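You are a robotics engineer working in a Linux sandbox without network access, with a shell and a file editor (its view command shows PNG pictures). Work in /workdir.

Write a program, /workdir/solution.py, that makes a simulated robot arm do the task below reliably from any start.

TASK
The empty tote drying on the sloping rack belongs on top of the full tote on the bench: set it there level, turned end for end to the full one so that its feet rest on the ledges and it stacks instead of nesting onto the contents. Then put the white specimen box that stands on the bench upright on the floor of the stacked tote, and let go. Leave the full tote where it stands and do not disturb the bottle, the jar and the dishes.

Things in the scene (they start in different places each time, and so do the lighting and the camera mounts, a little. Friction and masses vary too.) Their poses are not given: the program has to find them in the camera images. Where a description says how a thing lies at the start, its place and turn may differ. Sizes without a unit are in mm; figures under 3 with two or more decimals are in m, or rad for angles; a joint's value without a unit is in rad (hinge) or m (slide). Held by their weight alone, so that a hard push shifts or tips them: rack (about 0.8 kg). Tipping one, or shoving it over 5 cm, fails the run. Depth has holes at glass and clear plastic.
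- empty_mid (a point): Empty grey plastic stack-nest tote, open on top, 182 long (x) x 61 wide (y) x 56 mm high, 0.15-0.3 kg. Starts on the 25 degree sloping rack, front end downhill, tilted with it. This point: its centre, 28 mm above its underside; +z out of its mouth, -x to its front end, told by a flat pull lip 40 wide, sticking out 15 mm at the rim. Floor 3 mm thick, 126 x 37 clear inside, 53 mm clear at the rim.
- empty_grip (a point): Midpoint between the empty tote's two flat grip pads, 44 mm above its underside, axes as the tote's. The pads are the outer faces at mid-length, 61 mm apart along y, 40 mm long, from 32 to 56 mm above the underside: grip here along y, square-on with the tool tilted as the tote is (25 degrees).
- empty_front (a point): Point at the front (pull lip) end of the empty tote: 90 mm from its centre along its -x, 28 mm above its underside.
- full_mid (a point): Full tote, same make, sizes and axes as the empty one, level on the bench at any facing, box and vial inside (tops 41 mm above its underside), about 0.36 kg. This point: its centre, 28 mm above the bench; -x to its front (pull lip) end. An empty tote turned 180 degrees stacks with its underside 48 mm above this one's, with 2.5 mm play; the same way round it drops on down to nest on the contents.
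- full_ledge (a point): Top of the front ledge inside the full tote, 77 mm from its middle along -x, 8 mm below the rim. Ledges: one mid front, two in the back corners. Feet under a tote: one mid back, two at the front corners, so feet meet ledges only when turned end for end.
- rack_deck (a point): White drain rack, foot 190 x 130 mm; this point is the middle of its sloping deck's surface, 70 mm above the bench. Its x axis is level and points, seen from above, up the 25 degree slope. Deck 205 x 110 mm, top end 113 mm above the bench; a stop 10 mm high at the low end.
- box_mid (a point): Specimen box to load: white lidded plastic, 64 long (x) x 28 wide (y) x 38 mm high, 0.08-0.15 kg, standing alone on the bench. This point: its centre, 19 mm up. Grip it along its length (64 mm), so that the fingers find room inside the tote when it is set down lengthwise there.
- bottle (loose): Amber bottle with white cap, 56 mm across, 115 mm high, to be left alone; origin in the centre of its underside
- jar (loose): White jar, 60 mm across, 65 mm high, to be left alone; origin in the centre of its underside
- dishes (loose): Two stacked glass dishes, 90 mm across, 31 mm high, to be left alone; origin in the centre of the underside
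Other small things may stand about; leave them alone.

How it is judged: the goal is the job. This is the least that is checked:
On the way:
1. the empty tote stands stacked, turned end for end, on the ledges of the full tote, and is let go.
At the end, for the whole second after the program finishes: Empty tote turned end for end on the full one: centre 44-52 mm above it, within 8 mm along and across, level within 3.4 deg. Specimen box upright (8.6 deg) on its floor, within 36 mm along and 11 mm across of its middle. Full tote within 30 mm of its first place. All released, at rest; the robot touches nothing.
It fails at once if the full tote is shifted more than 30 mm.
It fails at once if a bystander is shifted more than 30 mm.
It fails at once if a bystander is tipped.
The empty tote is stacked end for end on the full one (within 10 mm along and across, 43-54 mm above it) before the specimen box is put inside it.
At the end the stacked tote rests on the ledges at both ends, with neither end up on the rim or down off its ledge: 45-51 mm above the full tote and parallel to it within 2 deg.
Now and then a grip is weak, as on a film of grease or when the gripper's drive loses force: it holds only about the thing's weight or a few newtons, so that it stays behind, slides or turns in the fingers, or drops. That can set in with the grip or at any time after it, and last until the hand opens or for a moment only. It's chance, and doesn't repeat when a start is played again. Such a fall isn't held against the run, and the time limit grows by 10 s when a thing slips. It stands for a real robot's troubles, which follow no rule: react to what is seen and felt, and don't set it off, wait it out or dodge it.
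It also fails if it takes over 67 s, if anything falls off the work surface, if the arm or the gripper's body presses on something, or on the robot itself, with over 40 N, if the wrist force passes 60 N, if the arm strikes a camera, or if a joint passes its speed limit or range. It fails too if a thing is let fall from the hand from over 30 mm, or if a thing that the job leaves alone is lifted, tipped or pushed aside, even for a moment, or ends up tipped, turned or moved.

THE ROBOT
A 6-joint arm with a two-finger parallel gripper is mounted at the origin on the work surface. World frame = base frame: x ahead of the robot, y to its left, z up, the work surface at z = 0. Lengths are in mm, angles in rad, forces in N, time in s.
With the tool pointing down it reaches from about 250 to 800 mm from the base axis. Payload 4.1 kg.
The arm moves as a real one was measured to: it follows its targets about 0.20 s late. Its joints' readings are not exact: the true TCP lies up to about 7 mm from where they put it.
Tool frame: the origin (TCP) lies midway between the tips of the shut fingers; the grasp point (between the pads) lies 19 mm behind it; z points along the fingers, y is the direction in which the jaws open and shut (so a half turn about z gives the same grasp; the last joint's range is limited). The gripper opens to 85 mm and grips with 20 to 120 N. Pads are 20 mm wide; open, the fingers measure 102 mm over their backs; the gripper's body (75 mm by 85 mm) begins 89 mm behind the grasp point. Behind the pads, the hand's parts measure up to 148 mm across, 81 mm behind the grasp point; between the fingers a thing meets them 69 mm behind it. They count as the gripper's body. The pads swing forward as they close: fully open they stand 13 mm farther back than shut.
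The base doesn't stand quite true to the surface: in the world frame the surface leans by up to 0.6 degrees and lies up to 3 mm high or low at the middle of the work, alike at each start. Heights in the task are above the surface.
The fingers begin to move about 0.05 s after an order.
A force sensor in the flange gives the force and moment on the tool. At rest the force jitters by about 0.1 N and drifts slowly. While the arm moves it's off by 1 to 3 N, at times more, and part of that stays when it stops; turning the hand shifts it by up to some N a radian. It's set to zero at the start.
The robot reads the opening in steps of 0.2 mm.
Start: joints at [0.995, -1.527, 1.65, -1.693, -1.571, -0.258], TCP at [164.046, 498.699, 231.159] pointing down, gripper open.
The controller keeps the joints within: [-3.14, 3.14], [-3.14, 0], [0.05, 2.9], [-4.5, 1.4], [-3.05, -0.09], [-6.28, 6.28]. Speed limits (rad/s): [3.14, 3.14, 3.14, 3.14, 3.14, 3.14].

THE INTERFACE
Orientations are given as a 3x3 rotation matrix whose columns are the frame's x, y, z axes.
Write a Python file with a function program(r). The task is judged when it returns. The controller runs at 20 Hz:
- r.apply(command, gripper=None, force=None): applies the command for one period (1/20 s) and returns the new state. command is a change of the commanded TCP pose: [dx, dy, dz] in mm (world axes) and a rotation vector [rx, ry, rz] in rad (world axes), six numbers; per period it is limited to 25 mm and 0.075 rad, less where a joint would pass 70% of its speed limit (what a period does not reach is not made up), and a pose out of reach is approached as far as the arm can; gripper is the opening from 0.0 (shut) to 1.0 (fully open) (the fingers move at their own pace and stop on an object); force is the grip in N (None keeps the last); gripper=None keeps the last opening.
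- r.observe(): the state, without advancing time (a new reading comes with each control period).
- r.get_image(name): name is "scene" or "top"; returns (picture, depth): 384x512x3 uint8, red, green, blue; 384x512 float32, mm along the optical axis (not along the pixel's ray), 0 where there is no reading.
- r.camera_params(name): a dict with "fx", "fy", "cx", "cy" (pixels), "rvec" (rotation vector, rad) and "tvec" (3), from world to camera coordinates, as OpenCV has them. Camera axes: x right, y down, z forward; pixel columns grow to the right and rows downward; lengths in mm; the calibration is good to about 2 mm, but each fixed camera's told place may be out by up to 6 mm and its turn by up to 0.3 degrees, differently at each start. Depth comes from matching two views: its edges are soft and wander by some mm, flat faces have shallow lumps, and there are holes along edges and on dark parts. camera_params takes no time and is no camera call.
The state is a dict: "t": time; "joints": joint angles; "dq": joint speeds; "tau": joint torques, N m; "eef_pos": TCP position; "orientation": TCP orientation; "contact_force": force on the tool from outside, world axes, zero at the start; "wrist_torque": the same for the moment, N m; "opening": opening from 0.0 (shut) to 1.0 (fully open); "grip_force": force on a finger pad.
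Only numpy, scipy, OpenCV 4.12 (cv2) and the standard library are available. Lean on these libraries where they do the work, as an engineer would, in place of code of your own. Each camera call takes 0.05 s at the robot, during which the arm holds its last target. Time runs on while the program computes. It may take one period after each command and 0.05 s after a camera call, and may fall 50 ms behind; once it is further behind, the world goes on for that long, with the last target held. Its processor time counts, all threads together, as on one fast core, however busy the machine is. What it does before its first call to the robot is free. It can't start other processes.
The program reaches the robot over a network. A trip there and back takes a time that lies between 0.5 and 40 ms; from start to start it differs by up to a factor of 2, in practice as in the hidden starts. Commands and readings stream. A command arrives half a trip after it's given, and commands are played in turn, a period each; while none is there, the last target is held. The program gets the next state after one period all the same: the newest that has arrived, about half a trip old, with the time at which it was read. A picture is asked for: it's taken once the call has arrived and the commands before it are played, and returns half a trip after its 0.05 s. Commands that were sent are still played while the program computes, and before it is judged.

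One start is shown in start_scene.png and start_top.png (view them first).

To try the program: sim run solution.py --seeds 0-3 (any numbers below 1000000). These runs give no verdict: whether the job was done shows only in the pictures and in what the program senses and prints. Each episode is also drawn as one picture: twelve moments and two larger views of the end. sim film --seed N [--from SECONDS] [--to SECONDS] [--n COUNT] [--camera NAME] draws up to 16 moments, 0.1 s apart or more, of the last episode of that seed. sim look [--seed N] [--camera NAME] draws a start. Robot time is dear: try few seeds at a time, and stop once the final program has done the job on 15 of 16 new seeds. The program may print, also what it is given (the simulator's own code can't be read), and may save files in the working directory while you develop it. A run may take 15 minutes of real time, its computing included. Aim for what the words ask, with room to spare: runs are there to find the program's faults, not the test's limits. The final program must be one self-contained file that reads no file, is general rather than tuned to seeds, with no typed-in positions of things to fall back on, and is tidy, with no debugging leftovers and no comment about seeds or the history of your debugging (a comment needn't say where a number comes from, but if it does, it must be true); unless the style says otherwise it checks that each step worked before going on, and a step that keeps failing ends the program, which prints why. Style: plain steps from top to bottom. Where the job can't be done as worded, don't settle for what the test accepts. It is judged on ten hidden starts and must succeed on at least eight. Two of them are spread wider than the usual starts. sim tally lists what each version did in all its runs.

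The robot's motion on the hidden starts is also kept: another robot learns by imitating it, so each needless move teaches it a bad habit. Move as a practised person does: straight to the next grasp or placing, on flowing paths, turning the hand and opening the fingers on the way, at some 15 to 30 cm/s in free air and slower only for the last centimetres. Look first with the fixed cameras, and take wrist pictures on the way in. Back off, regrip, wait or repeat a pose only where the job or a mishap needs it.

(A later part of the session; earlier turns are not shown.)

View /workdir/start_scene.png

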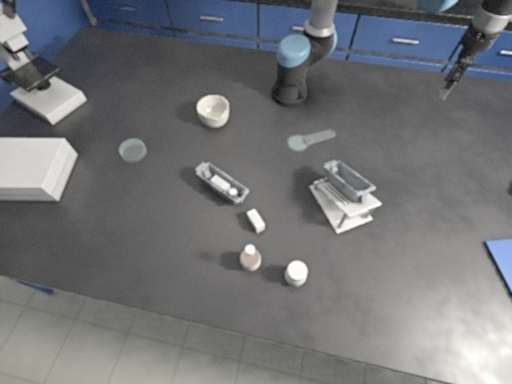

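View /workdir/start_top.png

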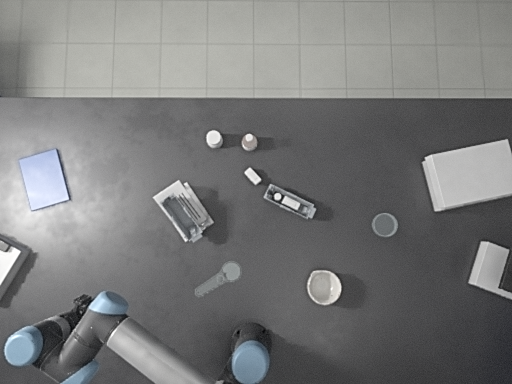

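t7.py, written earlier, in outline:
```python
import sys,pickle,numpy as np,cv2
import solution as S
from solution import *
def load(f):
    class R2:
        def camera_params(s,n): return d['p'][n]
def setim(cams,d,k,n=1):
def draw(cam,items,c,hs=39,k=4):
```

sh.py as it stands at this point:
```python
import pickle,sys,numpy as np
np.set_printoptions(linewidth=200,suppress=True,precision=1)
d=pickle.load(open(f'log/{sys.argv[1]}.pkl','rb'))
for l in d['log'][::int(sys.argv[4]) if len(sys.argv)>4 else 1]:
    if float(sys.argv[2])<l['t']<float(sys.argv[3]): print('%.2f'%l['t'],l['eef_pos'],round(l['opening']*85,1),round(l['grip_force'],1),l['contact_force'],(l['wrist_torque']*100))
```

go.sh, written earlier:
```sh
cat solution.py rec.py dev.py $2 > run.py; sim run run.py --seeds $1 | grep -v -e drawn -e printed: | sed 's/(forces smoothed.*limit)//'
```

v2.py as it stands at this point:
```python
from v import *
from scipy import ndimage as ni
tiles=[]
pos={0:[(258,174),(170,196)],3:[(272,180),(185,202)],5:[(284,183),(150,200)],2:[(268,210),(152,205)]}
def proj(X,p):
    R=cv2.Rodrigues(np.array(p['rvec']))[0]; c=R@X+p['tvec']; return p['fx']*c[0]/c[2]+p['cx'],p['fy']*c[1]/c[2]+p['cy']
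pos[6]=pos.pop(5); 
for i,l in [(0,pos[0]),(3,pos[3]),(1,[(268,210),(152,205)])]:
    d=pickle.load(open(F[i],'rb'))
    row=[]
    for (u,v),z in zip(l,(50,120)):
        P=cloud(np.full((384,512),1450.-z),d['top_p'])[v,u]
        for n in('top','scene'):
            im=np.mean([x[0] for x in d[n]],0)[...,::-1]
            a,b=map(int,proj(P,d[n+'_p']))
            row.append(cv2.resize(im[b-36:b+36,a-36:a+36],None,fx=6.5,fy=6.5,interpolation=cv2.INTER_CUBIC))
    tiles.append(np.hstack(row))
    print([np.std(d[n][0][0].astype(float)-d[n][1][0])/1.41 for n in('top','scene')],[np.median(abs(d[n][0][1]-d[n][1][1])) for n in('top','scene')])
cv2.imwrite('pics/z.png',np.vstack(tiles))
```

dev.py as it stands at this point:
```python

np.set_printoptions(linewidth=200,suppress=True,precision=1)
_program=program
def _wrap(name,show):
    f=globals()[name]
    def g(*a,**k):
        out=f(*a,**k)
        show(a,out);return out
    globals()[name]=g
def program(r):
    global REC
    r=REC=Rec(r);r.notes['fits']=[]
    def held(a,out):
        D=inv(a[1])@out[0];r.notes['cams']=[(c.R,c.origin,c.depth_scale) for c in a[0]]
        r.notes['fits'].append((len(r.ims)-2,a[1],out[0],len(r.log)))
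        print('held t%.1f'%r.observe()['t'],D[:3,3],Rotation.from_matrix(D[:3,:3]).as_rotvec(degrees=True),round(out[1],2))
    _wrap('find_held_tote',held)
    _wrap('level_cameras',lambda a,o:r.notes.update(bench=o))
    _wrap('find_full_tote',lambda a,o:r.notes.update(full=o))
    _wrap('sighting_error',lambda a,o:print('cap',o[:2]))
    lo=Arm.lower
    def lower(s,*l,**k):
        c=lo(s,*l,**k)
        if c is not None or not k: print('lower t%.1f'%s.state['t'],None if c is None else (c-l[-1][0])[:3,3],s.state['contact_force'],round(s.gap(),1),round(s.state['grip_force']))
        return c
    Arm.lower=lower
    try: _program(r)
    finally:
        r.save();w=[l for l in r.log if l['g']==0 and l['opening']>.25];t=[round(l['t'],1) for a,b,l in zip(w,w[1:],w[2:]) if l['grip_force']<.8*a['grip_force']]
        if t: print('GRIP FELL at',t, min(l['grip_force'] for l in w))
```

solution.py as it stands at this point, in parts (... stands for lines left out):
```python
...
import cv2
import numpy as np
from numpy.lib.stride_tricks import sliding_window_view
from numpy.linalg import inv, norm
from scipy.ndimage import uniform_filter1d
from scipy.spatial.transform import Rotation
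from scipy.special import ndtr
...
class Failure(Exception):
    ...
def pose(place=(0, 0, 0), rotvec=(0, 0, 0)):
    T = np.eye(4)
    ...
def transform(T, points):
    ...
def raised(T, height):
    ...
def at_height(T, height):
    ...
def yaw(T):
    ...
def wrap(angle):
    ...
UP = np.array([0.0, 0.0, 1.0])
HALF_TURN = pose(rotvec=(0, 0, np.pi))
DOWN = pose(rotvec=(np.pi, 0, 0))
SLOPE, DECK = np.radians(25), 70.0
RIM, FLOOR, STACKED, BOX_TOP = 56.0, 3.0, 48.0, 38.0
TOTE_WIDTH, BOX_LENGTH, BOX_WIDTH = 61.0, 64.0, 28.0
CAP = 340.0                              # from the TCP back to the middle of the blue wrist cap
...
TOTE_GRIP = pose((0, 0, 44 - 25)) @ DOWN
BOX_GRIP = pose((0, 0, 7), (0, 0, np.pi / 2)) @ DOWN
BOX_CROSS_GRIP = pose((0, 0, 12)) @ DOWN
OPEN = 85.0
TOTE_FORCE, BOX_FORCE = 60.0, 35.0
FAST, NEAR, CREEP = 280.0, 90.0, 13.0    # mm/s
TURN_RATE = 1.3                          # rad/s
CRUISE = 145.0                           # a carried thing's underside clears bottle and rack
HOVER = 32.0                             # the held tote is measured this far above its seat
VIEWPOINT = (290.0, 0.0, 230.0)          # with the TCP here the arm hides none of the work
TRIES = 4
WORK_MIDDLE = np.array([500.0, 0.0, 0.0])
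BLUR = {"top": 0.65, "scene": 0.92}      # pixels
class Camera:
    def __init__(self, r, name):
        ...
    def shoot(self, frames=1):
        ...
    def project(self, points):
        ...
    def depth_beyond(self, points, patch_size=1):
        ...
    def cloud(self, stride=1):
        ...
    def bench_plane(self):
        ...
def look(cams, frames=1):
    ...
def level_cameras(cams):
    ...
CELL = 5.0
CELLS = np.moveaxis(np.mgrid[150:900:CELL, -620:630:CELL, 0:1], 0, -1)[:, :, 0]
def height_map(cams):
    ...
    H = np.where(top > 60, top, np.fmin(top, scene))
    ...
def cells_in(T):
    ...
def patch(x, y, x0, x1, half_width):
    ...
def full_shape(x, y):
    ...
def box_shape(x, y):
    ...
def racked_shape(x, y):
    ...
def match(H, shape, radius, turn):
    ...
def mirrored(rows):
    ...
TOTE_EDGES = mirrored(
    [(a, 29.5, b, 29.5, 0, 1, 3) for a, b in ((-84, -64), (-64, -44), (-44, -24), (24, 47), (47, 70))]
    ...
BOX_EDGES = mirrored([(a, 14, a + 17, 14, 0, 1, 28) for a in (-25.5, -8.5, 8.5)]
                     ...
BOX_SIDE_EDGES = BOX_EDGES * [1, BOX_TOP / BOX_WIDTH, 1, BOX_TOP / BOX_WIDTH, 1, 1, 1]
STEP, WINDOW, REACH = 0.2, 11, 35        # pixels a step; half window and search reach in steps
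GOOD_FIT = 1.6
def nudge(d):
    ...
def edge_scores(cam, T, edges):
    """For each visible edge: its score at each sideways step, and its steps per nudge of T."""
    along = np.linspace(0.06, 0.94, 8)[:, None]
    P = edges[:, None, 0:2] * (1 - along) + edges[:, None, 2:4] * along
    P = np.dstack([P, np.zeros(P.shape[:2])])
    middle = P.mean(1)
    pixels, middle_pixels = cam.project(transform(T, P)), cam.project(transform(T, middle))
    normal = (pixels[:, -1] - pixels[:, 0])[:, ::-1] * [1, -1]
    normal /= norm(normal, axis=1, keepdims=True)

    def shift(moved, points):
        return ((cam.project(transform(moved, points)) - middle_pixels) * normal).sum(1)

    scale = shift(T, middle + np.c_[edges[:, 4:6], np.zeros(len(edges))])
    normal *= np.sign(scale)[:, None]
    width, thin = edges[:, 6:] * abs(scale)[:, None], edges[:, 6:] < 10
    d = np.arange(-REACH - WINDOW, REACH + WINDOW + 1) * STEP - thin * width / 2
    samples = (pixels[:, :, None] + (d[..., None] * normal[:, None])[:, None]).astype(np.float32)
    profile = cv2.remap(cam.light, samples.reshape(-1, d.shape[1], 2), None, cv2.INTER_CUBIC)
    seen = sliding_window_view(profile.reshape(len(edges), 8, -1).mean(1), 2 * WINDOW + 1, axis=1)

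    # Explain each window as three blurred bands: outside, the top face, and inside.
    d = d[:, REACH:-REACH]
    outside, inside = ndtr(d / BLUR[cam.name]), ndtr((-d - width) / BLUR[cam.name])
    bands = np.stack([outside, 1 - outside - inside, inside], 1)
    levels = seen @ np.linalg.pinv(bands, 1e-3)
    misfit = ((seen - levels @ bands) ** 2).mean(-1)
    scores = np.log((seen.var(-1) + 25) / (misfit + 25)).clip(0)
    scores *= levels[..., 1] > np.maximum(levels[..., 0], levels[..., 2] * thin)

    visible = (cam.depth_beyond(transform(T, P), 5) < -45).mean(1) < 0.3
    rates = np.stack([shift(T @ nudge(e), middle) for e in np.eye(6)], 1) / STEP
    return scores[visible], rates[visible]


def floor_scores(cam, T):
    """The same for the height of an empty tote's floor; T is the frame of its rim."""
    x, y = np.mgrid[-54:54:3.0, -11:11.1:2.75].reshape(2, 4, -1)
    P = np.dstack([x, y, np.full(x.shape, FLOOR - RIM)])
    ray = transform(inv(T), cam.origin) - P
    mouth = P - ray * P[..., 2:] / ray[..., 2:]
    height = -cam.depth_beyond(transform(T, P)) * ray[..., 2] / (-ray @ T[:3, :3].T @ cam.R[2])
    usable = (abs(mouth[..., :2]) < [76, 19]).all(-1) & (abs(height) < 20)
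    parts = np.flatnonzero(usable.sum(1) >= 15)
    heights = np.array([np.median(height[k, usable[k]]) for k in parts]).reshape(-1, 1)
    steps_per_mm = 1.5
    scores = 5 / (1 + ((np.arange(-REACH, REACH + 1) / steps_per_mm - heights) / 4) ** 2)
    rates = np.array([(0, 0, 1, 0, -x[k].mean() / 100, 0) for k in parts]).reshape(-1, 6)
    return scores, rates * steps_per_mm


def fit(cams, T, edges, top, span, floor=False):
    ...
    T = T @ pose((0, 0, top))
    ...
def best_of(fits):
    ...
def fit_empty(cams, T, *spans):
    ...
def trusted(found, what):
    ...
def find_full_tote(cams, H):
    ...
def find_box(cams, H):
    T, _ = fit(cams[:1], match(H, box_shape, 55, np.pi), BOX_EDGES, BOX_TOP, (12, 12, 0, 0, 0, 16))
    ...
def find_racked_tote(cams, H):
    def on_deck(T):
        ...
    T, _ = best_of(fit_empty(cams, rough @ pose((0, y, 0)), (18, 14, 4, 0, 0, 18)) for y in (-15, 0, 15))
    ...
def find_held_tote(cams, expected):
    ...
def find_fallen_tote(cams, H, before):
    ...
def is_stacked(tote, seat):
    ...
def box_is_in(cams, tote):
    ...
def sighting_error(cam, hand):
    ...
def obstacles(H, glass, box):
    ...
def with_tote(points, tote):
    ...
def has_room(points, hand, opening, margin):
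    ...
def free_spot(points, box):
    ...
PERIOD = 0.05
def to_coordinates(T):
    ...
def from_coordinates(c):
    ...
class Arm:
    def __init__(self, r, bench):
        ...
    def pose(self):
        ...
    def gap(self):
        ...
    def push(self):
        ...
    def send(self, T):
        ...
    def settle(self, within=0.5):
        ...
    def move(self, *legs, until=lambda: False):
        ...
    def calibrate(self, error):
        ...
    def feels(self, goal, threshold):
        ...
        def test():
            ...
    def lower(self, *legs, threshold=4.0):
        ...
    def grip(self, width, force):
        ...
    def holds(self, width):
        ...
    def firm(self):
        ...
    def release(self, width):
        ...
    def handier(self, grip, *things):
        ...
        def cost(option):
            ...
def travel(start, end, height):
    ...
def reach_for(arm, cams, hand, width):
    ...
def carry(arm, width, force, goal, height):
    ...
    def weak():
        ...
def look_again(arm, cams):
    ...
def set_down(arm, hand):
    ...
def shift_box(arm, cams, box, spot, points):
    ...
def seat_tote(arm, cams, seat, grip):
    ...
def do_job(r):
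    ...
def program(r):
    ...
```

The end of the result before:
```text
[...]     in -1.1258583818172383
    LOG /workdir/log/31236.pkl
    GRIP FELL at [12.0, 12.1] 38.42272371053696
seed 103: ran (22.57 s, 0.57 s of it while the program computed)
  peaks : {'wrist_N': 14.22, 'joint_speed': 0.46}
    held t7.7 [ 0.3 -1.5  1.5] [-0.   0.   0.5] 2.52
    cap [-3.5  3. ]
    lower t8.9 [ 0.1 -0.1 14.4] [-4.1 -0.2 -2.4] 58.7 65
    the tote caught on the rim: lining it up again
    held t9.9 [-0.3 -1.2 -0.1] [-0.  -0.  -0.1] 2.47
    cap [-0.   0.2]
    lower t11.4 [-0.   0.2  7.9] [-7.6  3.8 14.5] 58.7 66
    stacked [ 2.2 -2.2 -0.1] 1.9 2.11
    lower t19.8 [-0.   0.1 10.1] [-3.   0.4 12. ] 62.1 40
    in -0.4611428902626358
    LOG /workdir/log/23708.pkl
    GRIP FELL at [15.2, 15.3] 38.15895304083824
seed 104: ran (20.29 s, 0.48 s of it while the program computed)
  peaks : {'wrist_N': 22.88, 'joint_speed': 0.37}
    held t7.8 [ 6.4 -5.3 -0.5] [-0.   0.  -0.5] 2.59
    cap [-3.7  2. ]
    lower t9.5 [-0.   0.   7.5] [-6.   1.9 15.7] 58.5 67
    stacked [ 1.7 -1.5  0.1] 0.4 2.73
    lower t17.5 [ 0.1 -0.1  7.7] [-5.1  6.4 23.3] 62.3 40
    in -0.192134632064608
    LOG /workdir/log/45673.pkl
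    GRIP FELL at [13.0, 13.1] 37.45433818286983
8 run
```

```bash
cd /workdir; cat > t10.py <<'E'
from t7 import *
rows=[]
for f in sys.argv[1:]:
    d,cams=load(f);row=[];full=d['notes']['full'];seat=raised(full@HALF_TURN,48)
    setim(cams,d,0,2);row+=[draw(c,[(full,TOTE_EDGES,56)],transform(full,[0,0,50])) for c in cams]
    k,T0,T,n=d['notes']['fits'][0]
    setim(cams,d,k);row+=[draw(c,[(T,TOTE_EDGES,56)],transform(T,[0,0,50])) for c in cams]
    setim(cams,d,d['notes']['fits'][-1][0]+2);row+=[draw(c,[(seat,TOTE_EDGES,56)],transform(seat,[0,0,50])) for c in cams]
    for c in cams: T,s=fit([c],seat,TOTE_EDGES,RIM,(5,5,0,0,0,2));print(f,c.name,six(inv(seat)@T)[[0,1,5]],round(s,2),len(edge_scores(c,raised(T,56),TOTE_EDGES)[0]))
    rows.append(np.hstack(row))
cv2.imwrite('pics/z.png',np.vstack(rows))
E
python3 t10.py 23708 45673 44657 31236; ls -t pics | head -9;  python3 sh.py 23708 8.3 9.2
```

View /workdir/pics/z.png

```text
23708 top [-0.4 -2.3 -0.2] 2.3 26
23708 scene [ 0.4 -1.5 -0.9] 1.8 26
45673 top [ 1.9 -1.3 -0.7] 3.14 21
45673 scene [-1.4 -1.2 -0.6] 2.4 26
44657 top [0.2 1.7 0.4] 3.4 26
44657 scene [-2.6  1.   0.2] 2.67 26
31236 top [ 0.4 -0.4  0.4] 3.6 26
31236 scene [0.8 0.1 0.6] 3.34 26
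z.png
film_100_104.png
film_100_103.png
film_100_102.png
film_100_101.png
film_100_100.png
film_100_44.png
film_100_22.png
film_100_3.png
8.31 [ 470.9 -373.7   81.7] 58.7 64.5 [-4.6 -0.7 -2.1] [-6.3 16.1 -4.7]
8.36 [ 471.  -373.7   79.7] 58.7 64.5 [-5.4 -0.6 -2.3] [-4.6 17.  -6.5]
8.41 [ 471.1 -373.7   78. ] 58.7 64.5 [-5.3  0.4 -1.4] [-4.4 18.3 -7. ]
8.46 [ 471.1 -373.6   76.5] 58.7 64.5 [-5.  -0.3 -1.5] [-6.5 19.2 -6.1]
8.51 [ 471.2 -373.6   75.2] 58.7 64.5 [-5.1 -0.2 -1.7] [-7.1 17.8 -5.3]
8.56 [ 471.2 -373.6   74.2] 58.7 64.5 [-5.  -0.  -2.3] [-5.8 15.3 -4.4]
8.61 [ 471.2 -373.6   73.2] 58.7 64.5 [-5.5 -0.2 -1.8] [-5.1 19.7 -7.5]
8.66 [ 471.2 -373.6   72.4] 58.7 64.5 [-5.2  0.  -2.2] [-0.6 18.9 -5.8]
8.71 [ 471.3 -373.8   72. ] 58.7 64.6 [-6.2  0.3  0.9] [ 5.8 37.6 -7.7]
8.76 [ 471.4 -373.8   71.4] 58.7 64.9 [-4.5  0.1  1.5] [10.7  8.8 -7.7]
8.81 [ 471.4 -373.9   70.7] 58.7 65.0 [-4.2  0.6  2.8] [ 36.4   7.3 -12.9]
8.86 [ 471.4 -373.8   70. ] 58.7 64.6 [-4.4 -0.1 -2.2] [-15.5  13.   -6.5]
8.91 [ 471.3 -373.6   69.2] 58.7 64.6 [-4.1 -0.2 -2.4] [-6.1 -3.  -5.5]
8.96 [ 471.2 -373.5   69.4] 58.7 64.6 [-4.9 -0.6 -2. ] [-6.6 12.3 -4.5]
9.01 [ 471.2 -373.6   69.9] 58.7 64.6 [-4.8 -0.7 -1.1] [-9.1 18.5 -4.5]
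9.06 [ 471.3 -373.7   70.5] 58.7 64.6 [-4.3  0.1 -1.7] [-4.4 17.4 -6.7]
9.11 [ 471.3 -373.7   71. ] 58.7 64.6 [-4.5  0.3 -1.9] [-5.2 15.2 -5.6]
9.16 [ 471.3 -373.7   71.9] 58.7 64.6 [-5.3  0.5 -3. ] [-2.3 16.2 -8.3]
```

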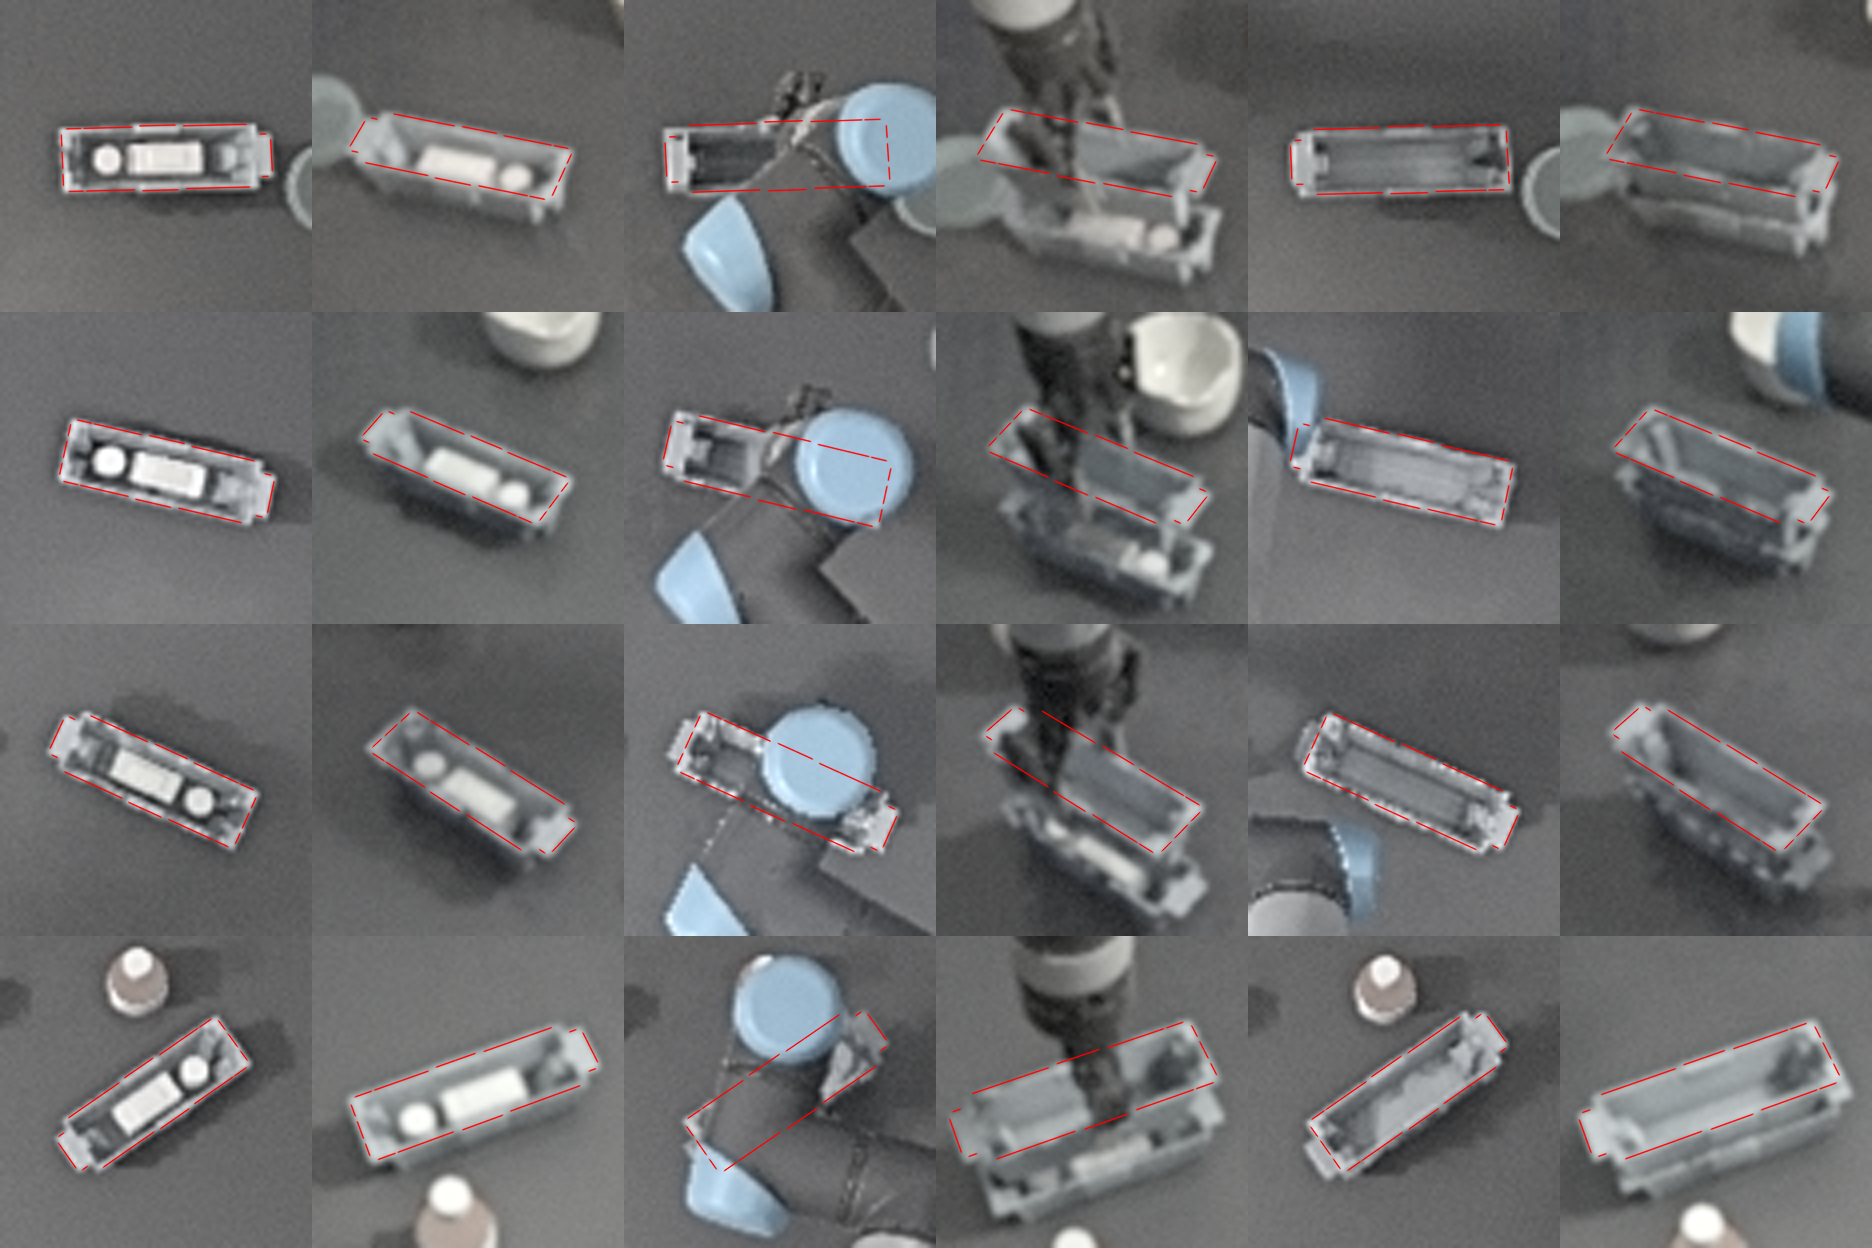

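```bash
cd /workdir; sed -i "s/if l\['grip_force'\]<.8\*a\['grip_force'\]\]/if l['grip_force']<min(30,.8*a['grip_force']) or (l['opening']<.71 and l['grip_force']<50 and a['grip_force']>60)]/" dev.py; sh go.sh 105-120 | grep -v cap
```

```text
seed 105: ran (26.41 s, 0.5 s of it while the program computed)
  peaks : {'wrist_N': 19.71, 'joint_speed': 0.37}
    lower t7.8 [-0.1  0.   8.8] [-2.4  1.3 15.7] 62.1 40
    held t14.8 [-2.2  1.8 -6.6] [ 0.   0.  -0.5] 3.06
    lower t16.4 [ 0.1 -0.1  7. ] [-1.7  0.2 20.6] 58.2 67
    stacked [-0.4  1.   1.1] -0.5 3.29
    lower t23.6 [-0.1  0.   8.1] [-7.2 -0.3 15.4] 62.1 41
    in -1.3749331443542587
    LOG /workdir/log/18540.pkl
seed 106: ran (24.62 s, 0.51 s of it while the program computed)
  peaks : {'wrist_N': 14.11, 'joint_speed': 0.52}
    lower t5.5 [-0.7 -0.6  2.6] [-2.4 -3.  12.2] 57.7 70
    weak grip: gripping again
    held t9.8 [ 3.7 -3.1 -4.8] [ 0.   0.  -0.5] 3.15
    lower t10.7 [-0.1 -0.  18. ] [ 1.4 -2.9 12.4] 58.0 66
    the tote caught on the rim: lining it up again
    held t11.6 [ 0.1 -0.7 -1.2] [-0.  -0.  -0.5] 3.23
    lower t12.5 [-0.  -0.  15.6] [ 3.7 -2.7  5.4] 58.0 65
    the tote caught on the rim: lining it up again
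    held t13.5 [0.3 0.8 1.4] [-0. -0.  0.] 3.28
    lower t14.8 [-0.1  0.2 10.5] [ 2.1 -1.8 11.7] 58.0 66
    stacked [-0.5 -2.6  0.7] -1.2 2.98
    lower t21.9 [ 0.  -0.1  8.8] [-3.1  2.5 13.9] 62.1 40
    in 2.1160013352209717
    LOG /workdir/log/12302.pkl
    GRIP FELL at [4.6, 4.7] 23.670786023139954
seed 107: ran (30.46 s, 0.5 s of it while the program computed)
  peaks : {'wrist_N': 18.11, 'joint_speed': 0.56}
    lower t7.0 None [1.1 1.2 0.7] 27.6 6
    weak grip: gripping again
    lower t10.2 [ 0.  -0.   8.1] [ 0.2  2.6 12.5] 26.2 38
    held t17.3 [-0.   1.6 -2.1] [0.  0.  0.5] 2.94
    lower t19.0 [ 0.  -0.   6.1] [-0.1  1.5 14.4] 58.5 66
    stacked [-0.2  1.  -1.4] -0.9 3.32
    lower t27.6 [ 0.2 -0.1  2.4] [-4.6  1.2 16.2] 62.5 36
    in -3.1128749094320938
    LOG /workdir/log/51452.pkl
    GRIP FELL at [6.2, 6.2, 6.3, 22.9, 22.9] 4.752656444907188
seed 108: ran (19.33 s, 0.5 s of it while the program computed)
  peaks : {'wrist_N': 12.52, 'joint_speed': 0.55}
    held t7.2 [12.2 -4.8 -4.1] [-0.   0.  -0.1] 2.73
    lower t8.8 [-0.   0.1  8.8] [-1.9 -4.5  5.9] 58.4 65
    stacked [ 1.9 -0.1  1.7] 1.1 3.67
    lower t16.6 [-0.   0.  10.1] [-4.4 -2.  13.6] 62.1 40
    in 1.4955551758052934
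    LOG /workdir/log/42463.pkl
seed 109: ran (20.53 s, 0.48 s of it while the program computed)
  peaks : {'wrist_N': 10.66, 'joint_speed': 0.27}
    held t8.1 [ 5.  -4.7 -2.2] [ 0.  -0.  -0.5] 2.81
    lower t9.8 [0.1 0.1 7.8] [ 1.9  1.7 11.5] 58.4 66
    stacked [ 1.1 -0.6  1.5] 0.4 3.42
    lower t17.8 [-0.1  0.1  9.3] [-0.3 -1.6 10.5] 62.1 40
    in -1.0487451405433603
    LOG /workdir/log/68451.pkl
seed 110: ran (33.42 s, 0.96 s of it while the program computed)
  peaks : {'wrist_N': 21.46, 'joint_speed': 0.59}
    held t7.9 [14.5 -3.6  9. ] [ 0.   1.9 -0.3] 2.95
    lower t9.6 [ 0.1 -0.  10.4] [-0.1 10.2  5.8] 58.9 66
    stacked [8.8 1.  0.3] 4.6 2.41
    the tote is not stacked: looking for it
    [[  -1.     0.2    0.1  391.9]
     [  -0.2   -1.     0.1 -277.7]
     [   0.1    0.     1.    47.2]
     [   0.     0.     0.     1. ]] 3.2813148429414007
    held t20.4 [ 0.5 -0.6 -1.2] [ 0.  -0.  -0.5] 3.13
    lower t22.1 [ 0.1 -0.1  7.1] [-6.1 11.4 17.4] 58.5 67
    stacked [ 1.4 -0.3  1.6] 1.7 2.36
    lower t30.6 [ 0.1 -0.1  8.2] [-11.7   9.1  21. ] 62.1 40
    in 0.46722072815100546
    LOG /workdir/log/17111.pkl
seed 111: ran (19.76 s, 0.47 s of it while the program computed)
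  peaks : {'wrist_N': 14.72, 'joint_speed': 0.51}
    held t7.7 [-3.   0.9 -7.2] [-0.  -0.  -0.5] 3.0
    lower t9.3 [-0.1  0.1  7.1] [-2.7 -0.5 12.3] 58.2 66
    stacked [-1.2 -0.6 -0.6] -1.5 2.91
    lower t17.0 [ 0.1 -0.1  9. ] [-6.8 -0.9 15.2] 62.1 40
    in -2.7669793856523484
    LOG /workdir/log/35634.pkl
seed 112: ran (19.29 s, 0.47 s of it while the program computed)
  peaks : {'wrist_N': 15.42, 'joint_speed': 0.32}
    held t7.3 [1.6 1.2 0.8] [-0.  -0.  -0.2] 2.82
    lower t8.9 [ 0.  -0.   8.1] [-1.7  0.7 15.3] 58.5 66
    stacked [-0.3  0.2  1.1] -0.5 3.5
    lower t16.5 [ 0.1 -0.1  9. ] [-3.1  0.8 16.4] 62.1 40
    in -1.5724673787541406
    LOG /workdir/log/35990.pkl
seed 113: ran (21.67 s, 0.5 s of it while the program computed)
  peaks : {'wrist_N': 26.87, 'joint_speed': 0.5}
    held t6.9 [ 1.1 -1.4 -1. ] [ 0.  -0.   0.5] 2.67
    lower t8.6 [ 0.2 -0.   7.1] [-7.4 -4.7 26.4] 58.5 67
    stacked [ 0.3 -1.1 -0.1] -0.8 3.6
    lower t13.4 None [ 0.6 -1.2  1.5] 63.5 6
    weak grip: gripping again
    lower t18.9 [-0. -0.  8.] [-3.4 -0.6 20.2] 62.1 42
    in -0.14724637552126296
    LOG /workdir/log/8781.pkl
    GRIP FELL at [12.5, 12.6, 12.6] 4.87858378328383
seed 114: ran (19.61 s, 0.48 s of it while the program computed)
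  peaks : {'wrist_N': 12.64, 'joint_speed': 0.33}
    held t8.0 [ 6.5 -5.9 -7.3] [-0.  -0.  -0.5] 2.62
    lower t9.6 [ 0.1 -0.1  8. ] [-6.9  3.   8.6] 58.0 66
    stacked [ 1.6  1.4 -0.4] 1.5 3.43
    lower t16.9 [-0.   0.   9.5] [-3.5  4.5 12.8] 62.1 40
    in -1.7667524794645715
    LOG /workdir/log/39962.pkl
seed 115: ran (18.95 s, 0.51 s of it while the program computed)
  peaks : {'wrist_N': 24.78, 'joint_speed': 0.45}
    held t6.7 [ -0.9  -1.8 -10. ] [ 0.   0.  -0.3] 3.16
    lower t8.3 [ 0.2 -0.1  7. ] [-4.   3.8 25.2] 57.5 75
    stacked [0.1 0.1 2. ] -0.3 3.61
    lower t16.2 [ 0.  -0.   8.8] [-5.2  0.7 23.5] 62.1 41
    in -0.9933990302877191
    LOG /workdir/log/19423.pkl
    GRIP FELL at [5.8] 20.201224386692047
seed 116: ran (18.78 s, 0.52 s of it while the program computed)
  peaks : {'wrist_N': 27.83, 'joint_speed': 0.41}
    held t6.6 [-0.1  3.4 -3.6] [0.  0.  0.2] 2.94
    lower t8.2 [-0.2  0.   7.7] [-4.4 -2.2 17.1] 58.2 67
    stacked [-0.5  0.   1.9] -0.1 3.78
    lower t16.0 [ 0.2 -0.1  8.3] [-5.6  3.  26.5] 62.1 41
    in -0.5808405766750866
    LOG /workdir/log/15173.pkl
seed 117: ran (20.48 s, 0.48 s of it while the program computed)
  peaks : {'wrist_N': 16.26, 'joint_speed': 0.49}
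    held t8.3 [17.9  0.6 -7.9] [-0.  -0.   0.3] 2.79
    lower t10.1 [ 0.1 -0.   6.8] [-4.6  9.1  7.3] 58.2 66
    stacked [ 1.1 -1.2  0.2] 0.2 3.63
    lower t17.7 [ 0.1 -0.   7.6] [-13.    6.9  17.3] 62.1 41
    in 0.047769032324481486
    LOG /workdir/log/15758.pkl
seed 118: ran (21.29 s, 0.47 s of it while the program computed)
  peaks : {'wrist_N': 16.61, 'joint_speed': 0.45}
    held t6.8 [ 1.8  3.9 -4.7] [ 0.  -0.  -0.4] 2.95
    lower t8.6 [ 0.1 -0.   6. ] [-3.5  0.6 14.7] 58.4 67
    stacked [0.1 0.  0.9] 0.1 3.48
    lower t13.2 None [-1.1 -0.   1.2] 63.5 4
    weak grip: gripping again
    lower t18.6 [ 0.1 -0.   8.9] [-4.5  0.9 14.8] 62.1 42
    in -0.8825894125603782
    LOG /workdir/log/6260.pkl
    GRIP FELL at [12.4, 12.4, 12.5] 3.2265512872254476
seed 119: ran (19.94 s, 0.47 s of it while the program computed)
  peaks : {'wrist_N': 18.37, 'joint_speed': 0.43}
    held t7.9 [ 8.9  7.9 -3.4] [-0.   0.   0.5] 2.61
    lower t9.6 [ 0.1 -0.1  7.6] [-0.5  2.6  9.3] 58.4 66
    stacked [-0.5  0.5  0.2] -0.8 2.54
    lower t17.2 [ 0.  -0.   8.7] [-5.2 -1.7 18. ] 62.1 40
    in -4.674820060765114
    LOG /workdir/log/6334.pkl
seed 120: ran (19.48 s, 0.47 s of it while the program computed)
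  peaks : {'wrist_N': 11.26, 'joint_speed': 0.31}
    held t7.1 [-1.9 -1.1 -4.2] [ 0.  -0.  -0.2] 2.92
    lower t8.8 [-0.   0.   6.3] [-1.2  0.5 11.1] 58.4 66
    stacked [-0.1  0.8  0.4] -0.2 2.57
    lower t16.7 [ 0.2 -0.1  1.1] [ 0.7 -2.1  5.3] 63.2 18
    in 1.4059873261367102
    LOG /workdir/log/37771.pkl
    GRIP FELL at [12.5, 12.6] 18.15457184915431
16 run
```

```bash
cd /workdir; python3 t10.py 12302 17111 15758 42463; cat > mk.py <<'E'
s=open('solution.py').read()
a=s.index("    levels = seen @ np.linalg.pinv");b=s.index("    visible = ")
s=s[:a]+'''    def rate(weight,b):
        pull=np.diag([0,weight,1e-4])
        levels = (seen @ bands.transpose(0,2,1) + pull[1]*b) @ inv(bands @ bands.transpose(0,2,1)+pull)
        misfit = ((seen - levels @ bands) ** 2).mean(-1) + weight*(levels[...,1]-b)**2/bands.shape[-1]
        scores = np.log((seen.var(-1) + P_['eps']) / (misfit + P_['eps'])).clip(0)
        return scores*(levels[..., 1] > (np.maximum(levels[..., 0], levels[..., 2] * thin) if not weight else np.minimum(levels[...,0],levels[...,2]+1e3*~thin)))
    scores=P_['mode'](rate,cam)*P_[cam.name]
'''+s[b:]
s=s.replace("scores = 5 / (1","scores = P_['floor'] / (1").replace("- heights) / 4)","- heights-P_['fb']) / P_['fs'])")
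s+="\nP0=dict(eps=25,mode=lambda r,c:r(0,0),top=1,scene=1,floor=5,fs=4,fb=0);P_=dict(P0)\n"
open('sx.py','w').write(s)
E
python3 mk.py; cat > t11.py <<'E'
import sx,sys,glob,os
sys.modules['solution']=sx
from t7 import *
from multiprocessing import Pool
def lip(cam,T):
    U = cam.project(transform(T, [[(-97, y, RIM) for y in (-8, -4, 0, 4, 8)]]))
    return float(cv2.remap(cam.light, U.astype(np.float32), None, cv2.INTER_LINEAR).mean())
def armpose(d,n):
    l=d['log'][n-1];T=pose(l['eef_pos']);T[:3,:3]=l['orientation'];return inv(d['notes']['bench'])@T
def prep(f):
    try: d,cams=load(f)
    except Exception: return
    fits=d['notes']['fits'];L=d['log']
    if len(fits)<1: return
    k,T0,T,n=fits[-1]
    rel=next((i for i in range(n,len(L)) if L[i]['g']>0),None)
    if rel is None or k+4>len(d['ims']): return
    if rel-n<12: k,T0,T,n=fits[-2]
    import copy
    def snap(k,m=1):
        setim(cams,d,k,m);return [copy.copy(c) for c in cams]
    return f,d['notes']['full'],snap(0,2),snap(k),snap(fits[-1][0]+2),armpose(d,n),armpose(d,rel),T0
D=[x for x in map(prep,[os.path.basename(f)[:-4] for f in sorted(glob.glob('log/*.pkl'))]) if x]
def ev(kw):
    P_.update(P0);P_.update(V[kw]);E=[]
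    for f,full,c0,c1,c2,A,Ad,T0 in D:
        for j,c in enumerate(c0):
            c.b=c1[j].b=c2[j].b=lip(c,full)
            T=fit([c],full,TOTE_EDGES,RIM,(3,3,0,0,0,2))[0];c1[j].origin=c2[j].origin=c.origin+full[:3,3]-T[:3,3]
            if j==0:Y=yaw(T)
        seat=raised(pose(full[:3,3],(0,0,Y))@HALF_TURN,48)
        tr,sc=fit(c2[:1],seat,TOTE_EDGES,RIM,(5,5,0,0,0,2));nv=len(edge_scores(c2[0],raised(tr,56),TOTE_EDGES)[0])
        if nv<14: continue
        est,s=find_held_tote(c1,T0);est=Ad@inv(A)@est
        E.append([int(f),*six(inv(tr)@est)[[0,1,2,4,5]],len(edge_scores(c1[0],raised(A@inv(Ad)@est,56),TOTE_EDGES)[0]),np.degrees(yaw(seat)),*seat[:2,3],s])
    return np.array(E)
V={'base':{},'sum':dict(mode=lambda r,c:(r(.5,c.b)+r(0,0))/2),'sumtop':dict(mode=lambda r,c:(r(.5,c.b)+r(0,0))/2 if c.name=='top' else r(0,0)),'eps8':dict(eps=8),'eps80':dict(eps=80),'top2':dict(top=2),'top3':dict(top=3),'floor10':dict(floor=10),'floor2':dict(floor=2),'t2f10':dict(top=2,floor=10),'fs7':dict(fs=7,floor=12),'t2fs7':dict(fs=7,floor=15,top=2)}
if __name__=='__main__':
  with Pool(4) as p:
    for k,E in zip(V,p.map(ev,V)):
        if k=='base':print(E)
        np.set_printoptions(precision=2);e=E[:,1:6];print(k,len(E),'rms',np.sqrt((e**2).mean(0)),'mean',e.mean(0),'max',abs(e).max(0))
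E
OPENBLAS_NUM_THREADS=1 python3 t11.py
```

View /workdir/pics/z.png

```text
12302 top [ 2.6 -2.7 -0.5] 3.07 18
12302 scene [ 1.  -3.1  0.3] 2.89 26
17111 top [-0.  -0.8  0.3] 2.54 26
17111 scene [-1.7  0.8  0. ] 2.08 26
15758 top [ 0.8 -1.  -0.4] 3.74 26
15758 scene [ 1.  -1.1 -0.9] 3.3 26
42463 top [ 1.  -0.   0.5] 3.56 26
42463 scene [-0.3 -1.  -0. ] 3.58 26
[[12302.     -0.4     2.4     3.1    -0.1     0.6     6.    -20.5   493.1  -287.6     3.3]
 [15173.      1.3     0.      0.5    -0.1    -0.1    11.     22.6   422.3    39.6     2.8]
 [15518.     -0.3    -0.2     1.7    -0.1     0.5    13.    -85.    547.7  -152.4     2.8]
 [15758.     -1.3     1.4    -0.8     0.1     0.6     7.   -170.1   584.2  -101.3     2.8]
 [16878.      1.6     0.7    -0.7    -0.1     0.4     5.    -12.4   643.5   100.      3.4]
 [16965.     -0.7    -1.3     0.1    -0.1     1.2     1.     17.5   544.7    56.1     3.1]
 [17111.     -0.2     1.6     0.3     0.1    -0.3    11.   -167.1   401.   -271.7     3.1]
 [18540.      0.1    -1.2    -0.1    -0.1     0.5     8.     36.3   533.1   -92.9     3. ]
 [19423.      0.3    -0.8     0.     -0.1     0.2     9.     18.    450.9   -66.6     3.1]
 [23665.      0.3    -0.3     1.1     0.     -0.      8.   -147.5   494.8    33.3     3.7]
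 [23708.      0.8     2.4     1.5    -0.1     0.4    11.    -89.4   469.4  -373.6     2.5]
 [26082.     -0.1    -0.7    -0.6    -0.      0.2     6.    148.1   536.5   -40.6     3.5]
 [29676.      0.5     1.9     0.6    -0.1     0.2     5.    -23.8   604.6     8.      3.6]
 [31236.     -0.7     0.      1.9     0.     -0.4    10.    123.8   645.    -57.1     2.5]
 [31457.      0.1     0.3    -0.2    -0.      0.3     5.    -16.2   499.7  -288.1     3. ]
 [33462.     -1.3    -0.1    -0.3     0.     -0.     15.     93.9   593.    -97.6     2.7]
 [35634.      1.3     0.3    -0.4    -2.1     1.      9.     23.6   540.5  -355.1     3.1]
 [35990.     -0.1    -1.1     1.     -0.      0.1    12.     55.6   574.   -150.4     2.8]
 [37771.      0.1    -1.3    -0.6    -0.      0.2    10.     37.3   609.1  -176.5     2.9]
 [38214.      1.8     0.8     1.6    -0.1    -0.5     0.     -6.7   594.7   -76.      3.5]
 [39962.      4.      1.8    -0.3    -5.6    -0.2    13.   -137.6   561.   -267.4     2.7]
 [42463.      0.5     0.4     0.8    -1.9    -0.5    13.   -106.9   599.    -77.1     2.9]
 [44657.     -1.7    -1.9     0.4     2.     -0.4    15.     64.    486.5  -143.7     3.3]
 [45673.     -1.4     1.8     0.3    -0.1     0.8    11.   -102.6   433.8  -258.3     2.6]
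 [50782.     -0.8    -1.     -0.2     0.      0.1    15.     85.9   488.3   -61.2     2.9]
 [51452.     -0.9    -1.5    -0.6     0.      0.     16.     78.4   457.7     0.4     3. ]
 [ 6260.     -0.2    -1.     -0.9    -0.      0.9    12.     71.4   587.4    38.3     2.9]
 [ 6334.      0.     -1.6     0.6     0.1     1.1    10.     85.9   426.3  -296.9     2.6]
 [68451.     -1.2     0.3     1.1    -0.      0.2    13.   -107.8   598.7  -346.8     2.8]
 [ 8781.     -0.5     2.2    -0.9    -0.1     0.5    10.    -61.1   429.3    83.1     2.6]]
base 30 rms [1.15 1.29 1.01 1.2  0.52] mean [ 0.03  0.14  0.34 -0.28  0.24] max [4.   2.42 3.14 5.61 1.21]
sum 30 rms [0.81 1.28 1.08 0.09 0.49] mean [-0.18  0.06  0.34 -0.04  0.22] max [2.11 2.81 3.1  0.29 1.31]
sumtop 30 rms [0.9  1.33 1.06 0.36 0.47] mean [-0.26  0.16  0.36  0.03  0.18] max [2.14 2.89 3.37 1.93 1.14]
eps8 30 rms [0.83 1.23 1.2  0.38 0.46] mean [-0.16  0.08  0.52 -0.1   0.19] max [2.15 2.5  3.32 2.07 1.21]
eps80 30 rms [0.99 1.34 1.39 0.65 0.54] mean [-0.31  0.15  0.    0.14  0.28] max [2.23 3.5  4.39 2.59 1.24]
top2 30 rms [0.99 1.21 1.13 1.03 0.51] mean [ 0.03  0.08  0.4  -0.23  0.25] max [2.6  2.64 2.63 3.73 1.21]
top3 30 rms [1.04 1.15 1.13 0.99 0.53] mean [ 0.02  0.08  0.37 -0.2   0.26] max [3.18 2.45 2.45 3.71 1.46]
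floor10 30 rms [0.88 1.31 1.01 0.53 0.53] mean [-0.19  0.12  0.42 -0.02  0.23] max [2.02 2.42 3.14 2.08 1.21]
floor2 30 rms [1.21 1.33 1.07 1.19 0.55] mean [-0.06  0.24  0.31 -0.21  0.25] max [4.08 2.42 3.14 5.82 1.21]
t2f10 30 rms [0.82 1.21 1.09 0.6  0.51] mean [-0.01  0.14  0.45 -0.18  0.28] max [2.02 2.64 2.63 2.33 1.21]
fs7 30 rms [0.9  1.29 1.03 0.37 0.52] mean [-0.27  0.14  0.39  0.06  0.24] max [1.97 2.42 3.14 1.96 1.21]
t2fs7 30 rms [0.83 1.22 1.15 0.64 0.51] mean [ 0.01  0.09  0.51 -0.2   0.24] max [1.94 2.64 2.63 2.8  1.21]
```

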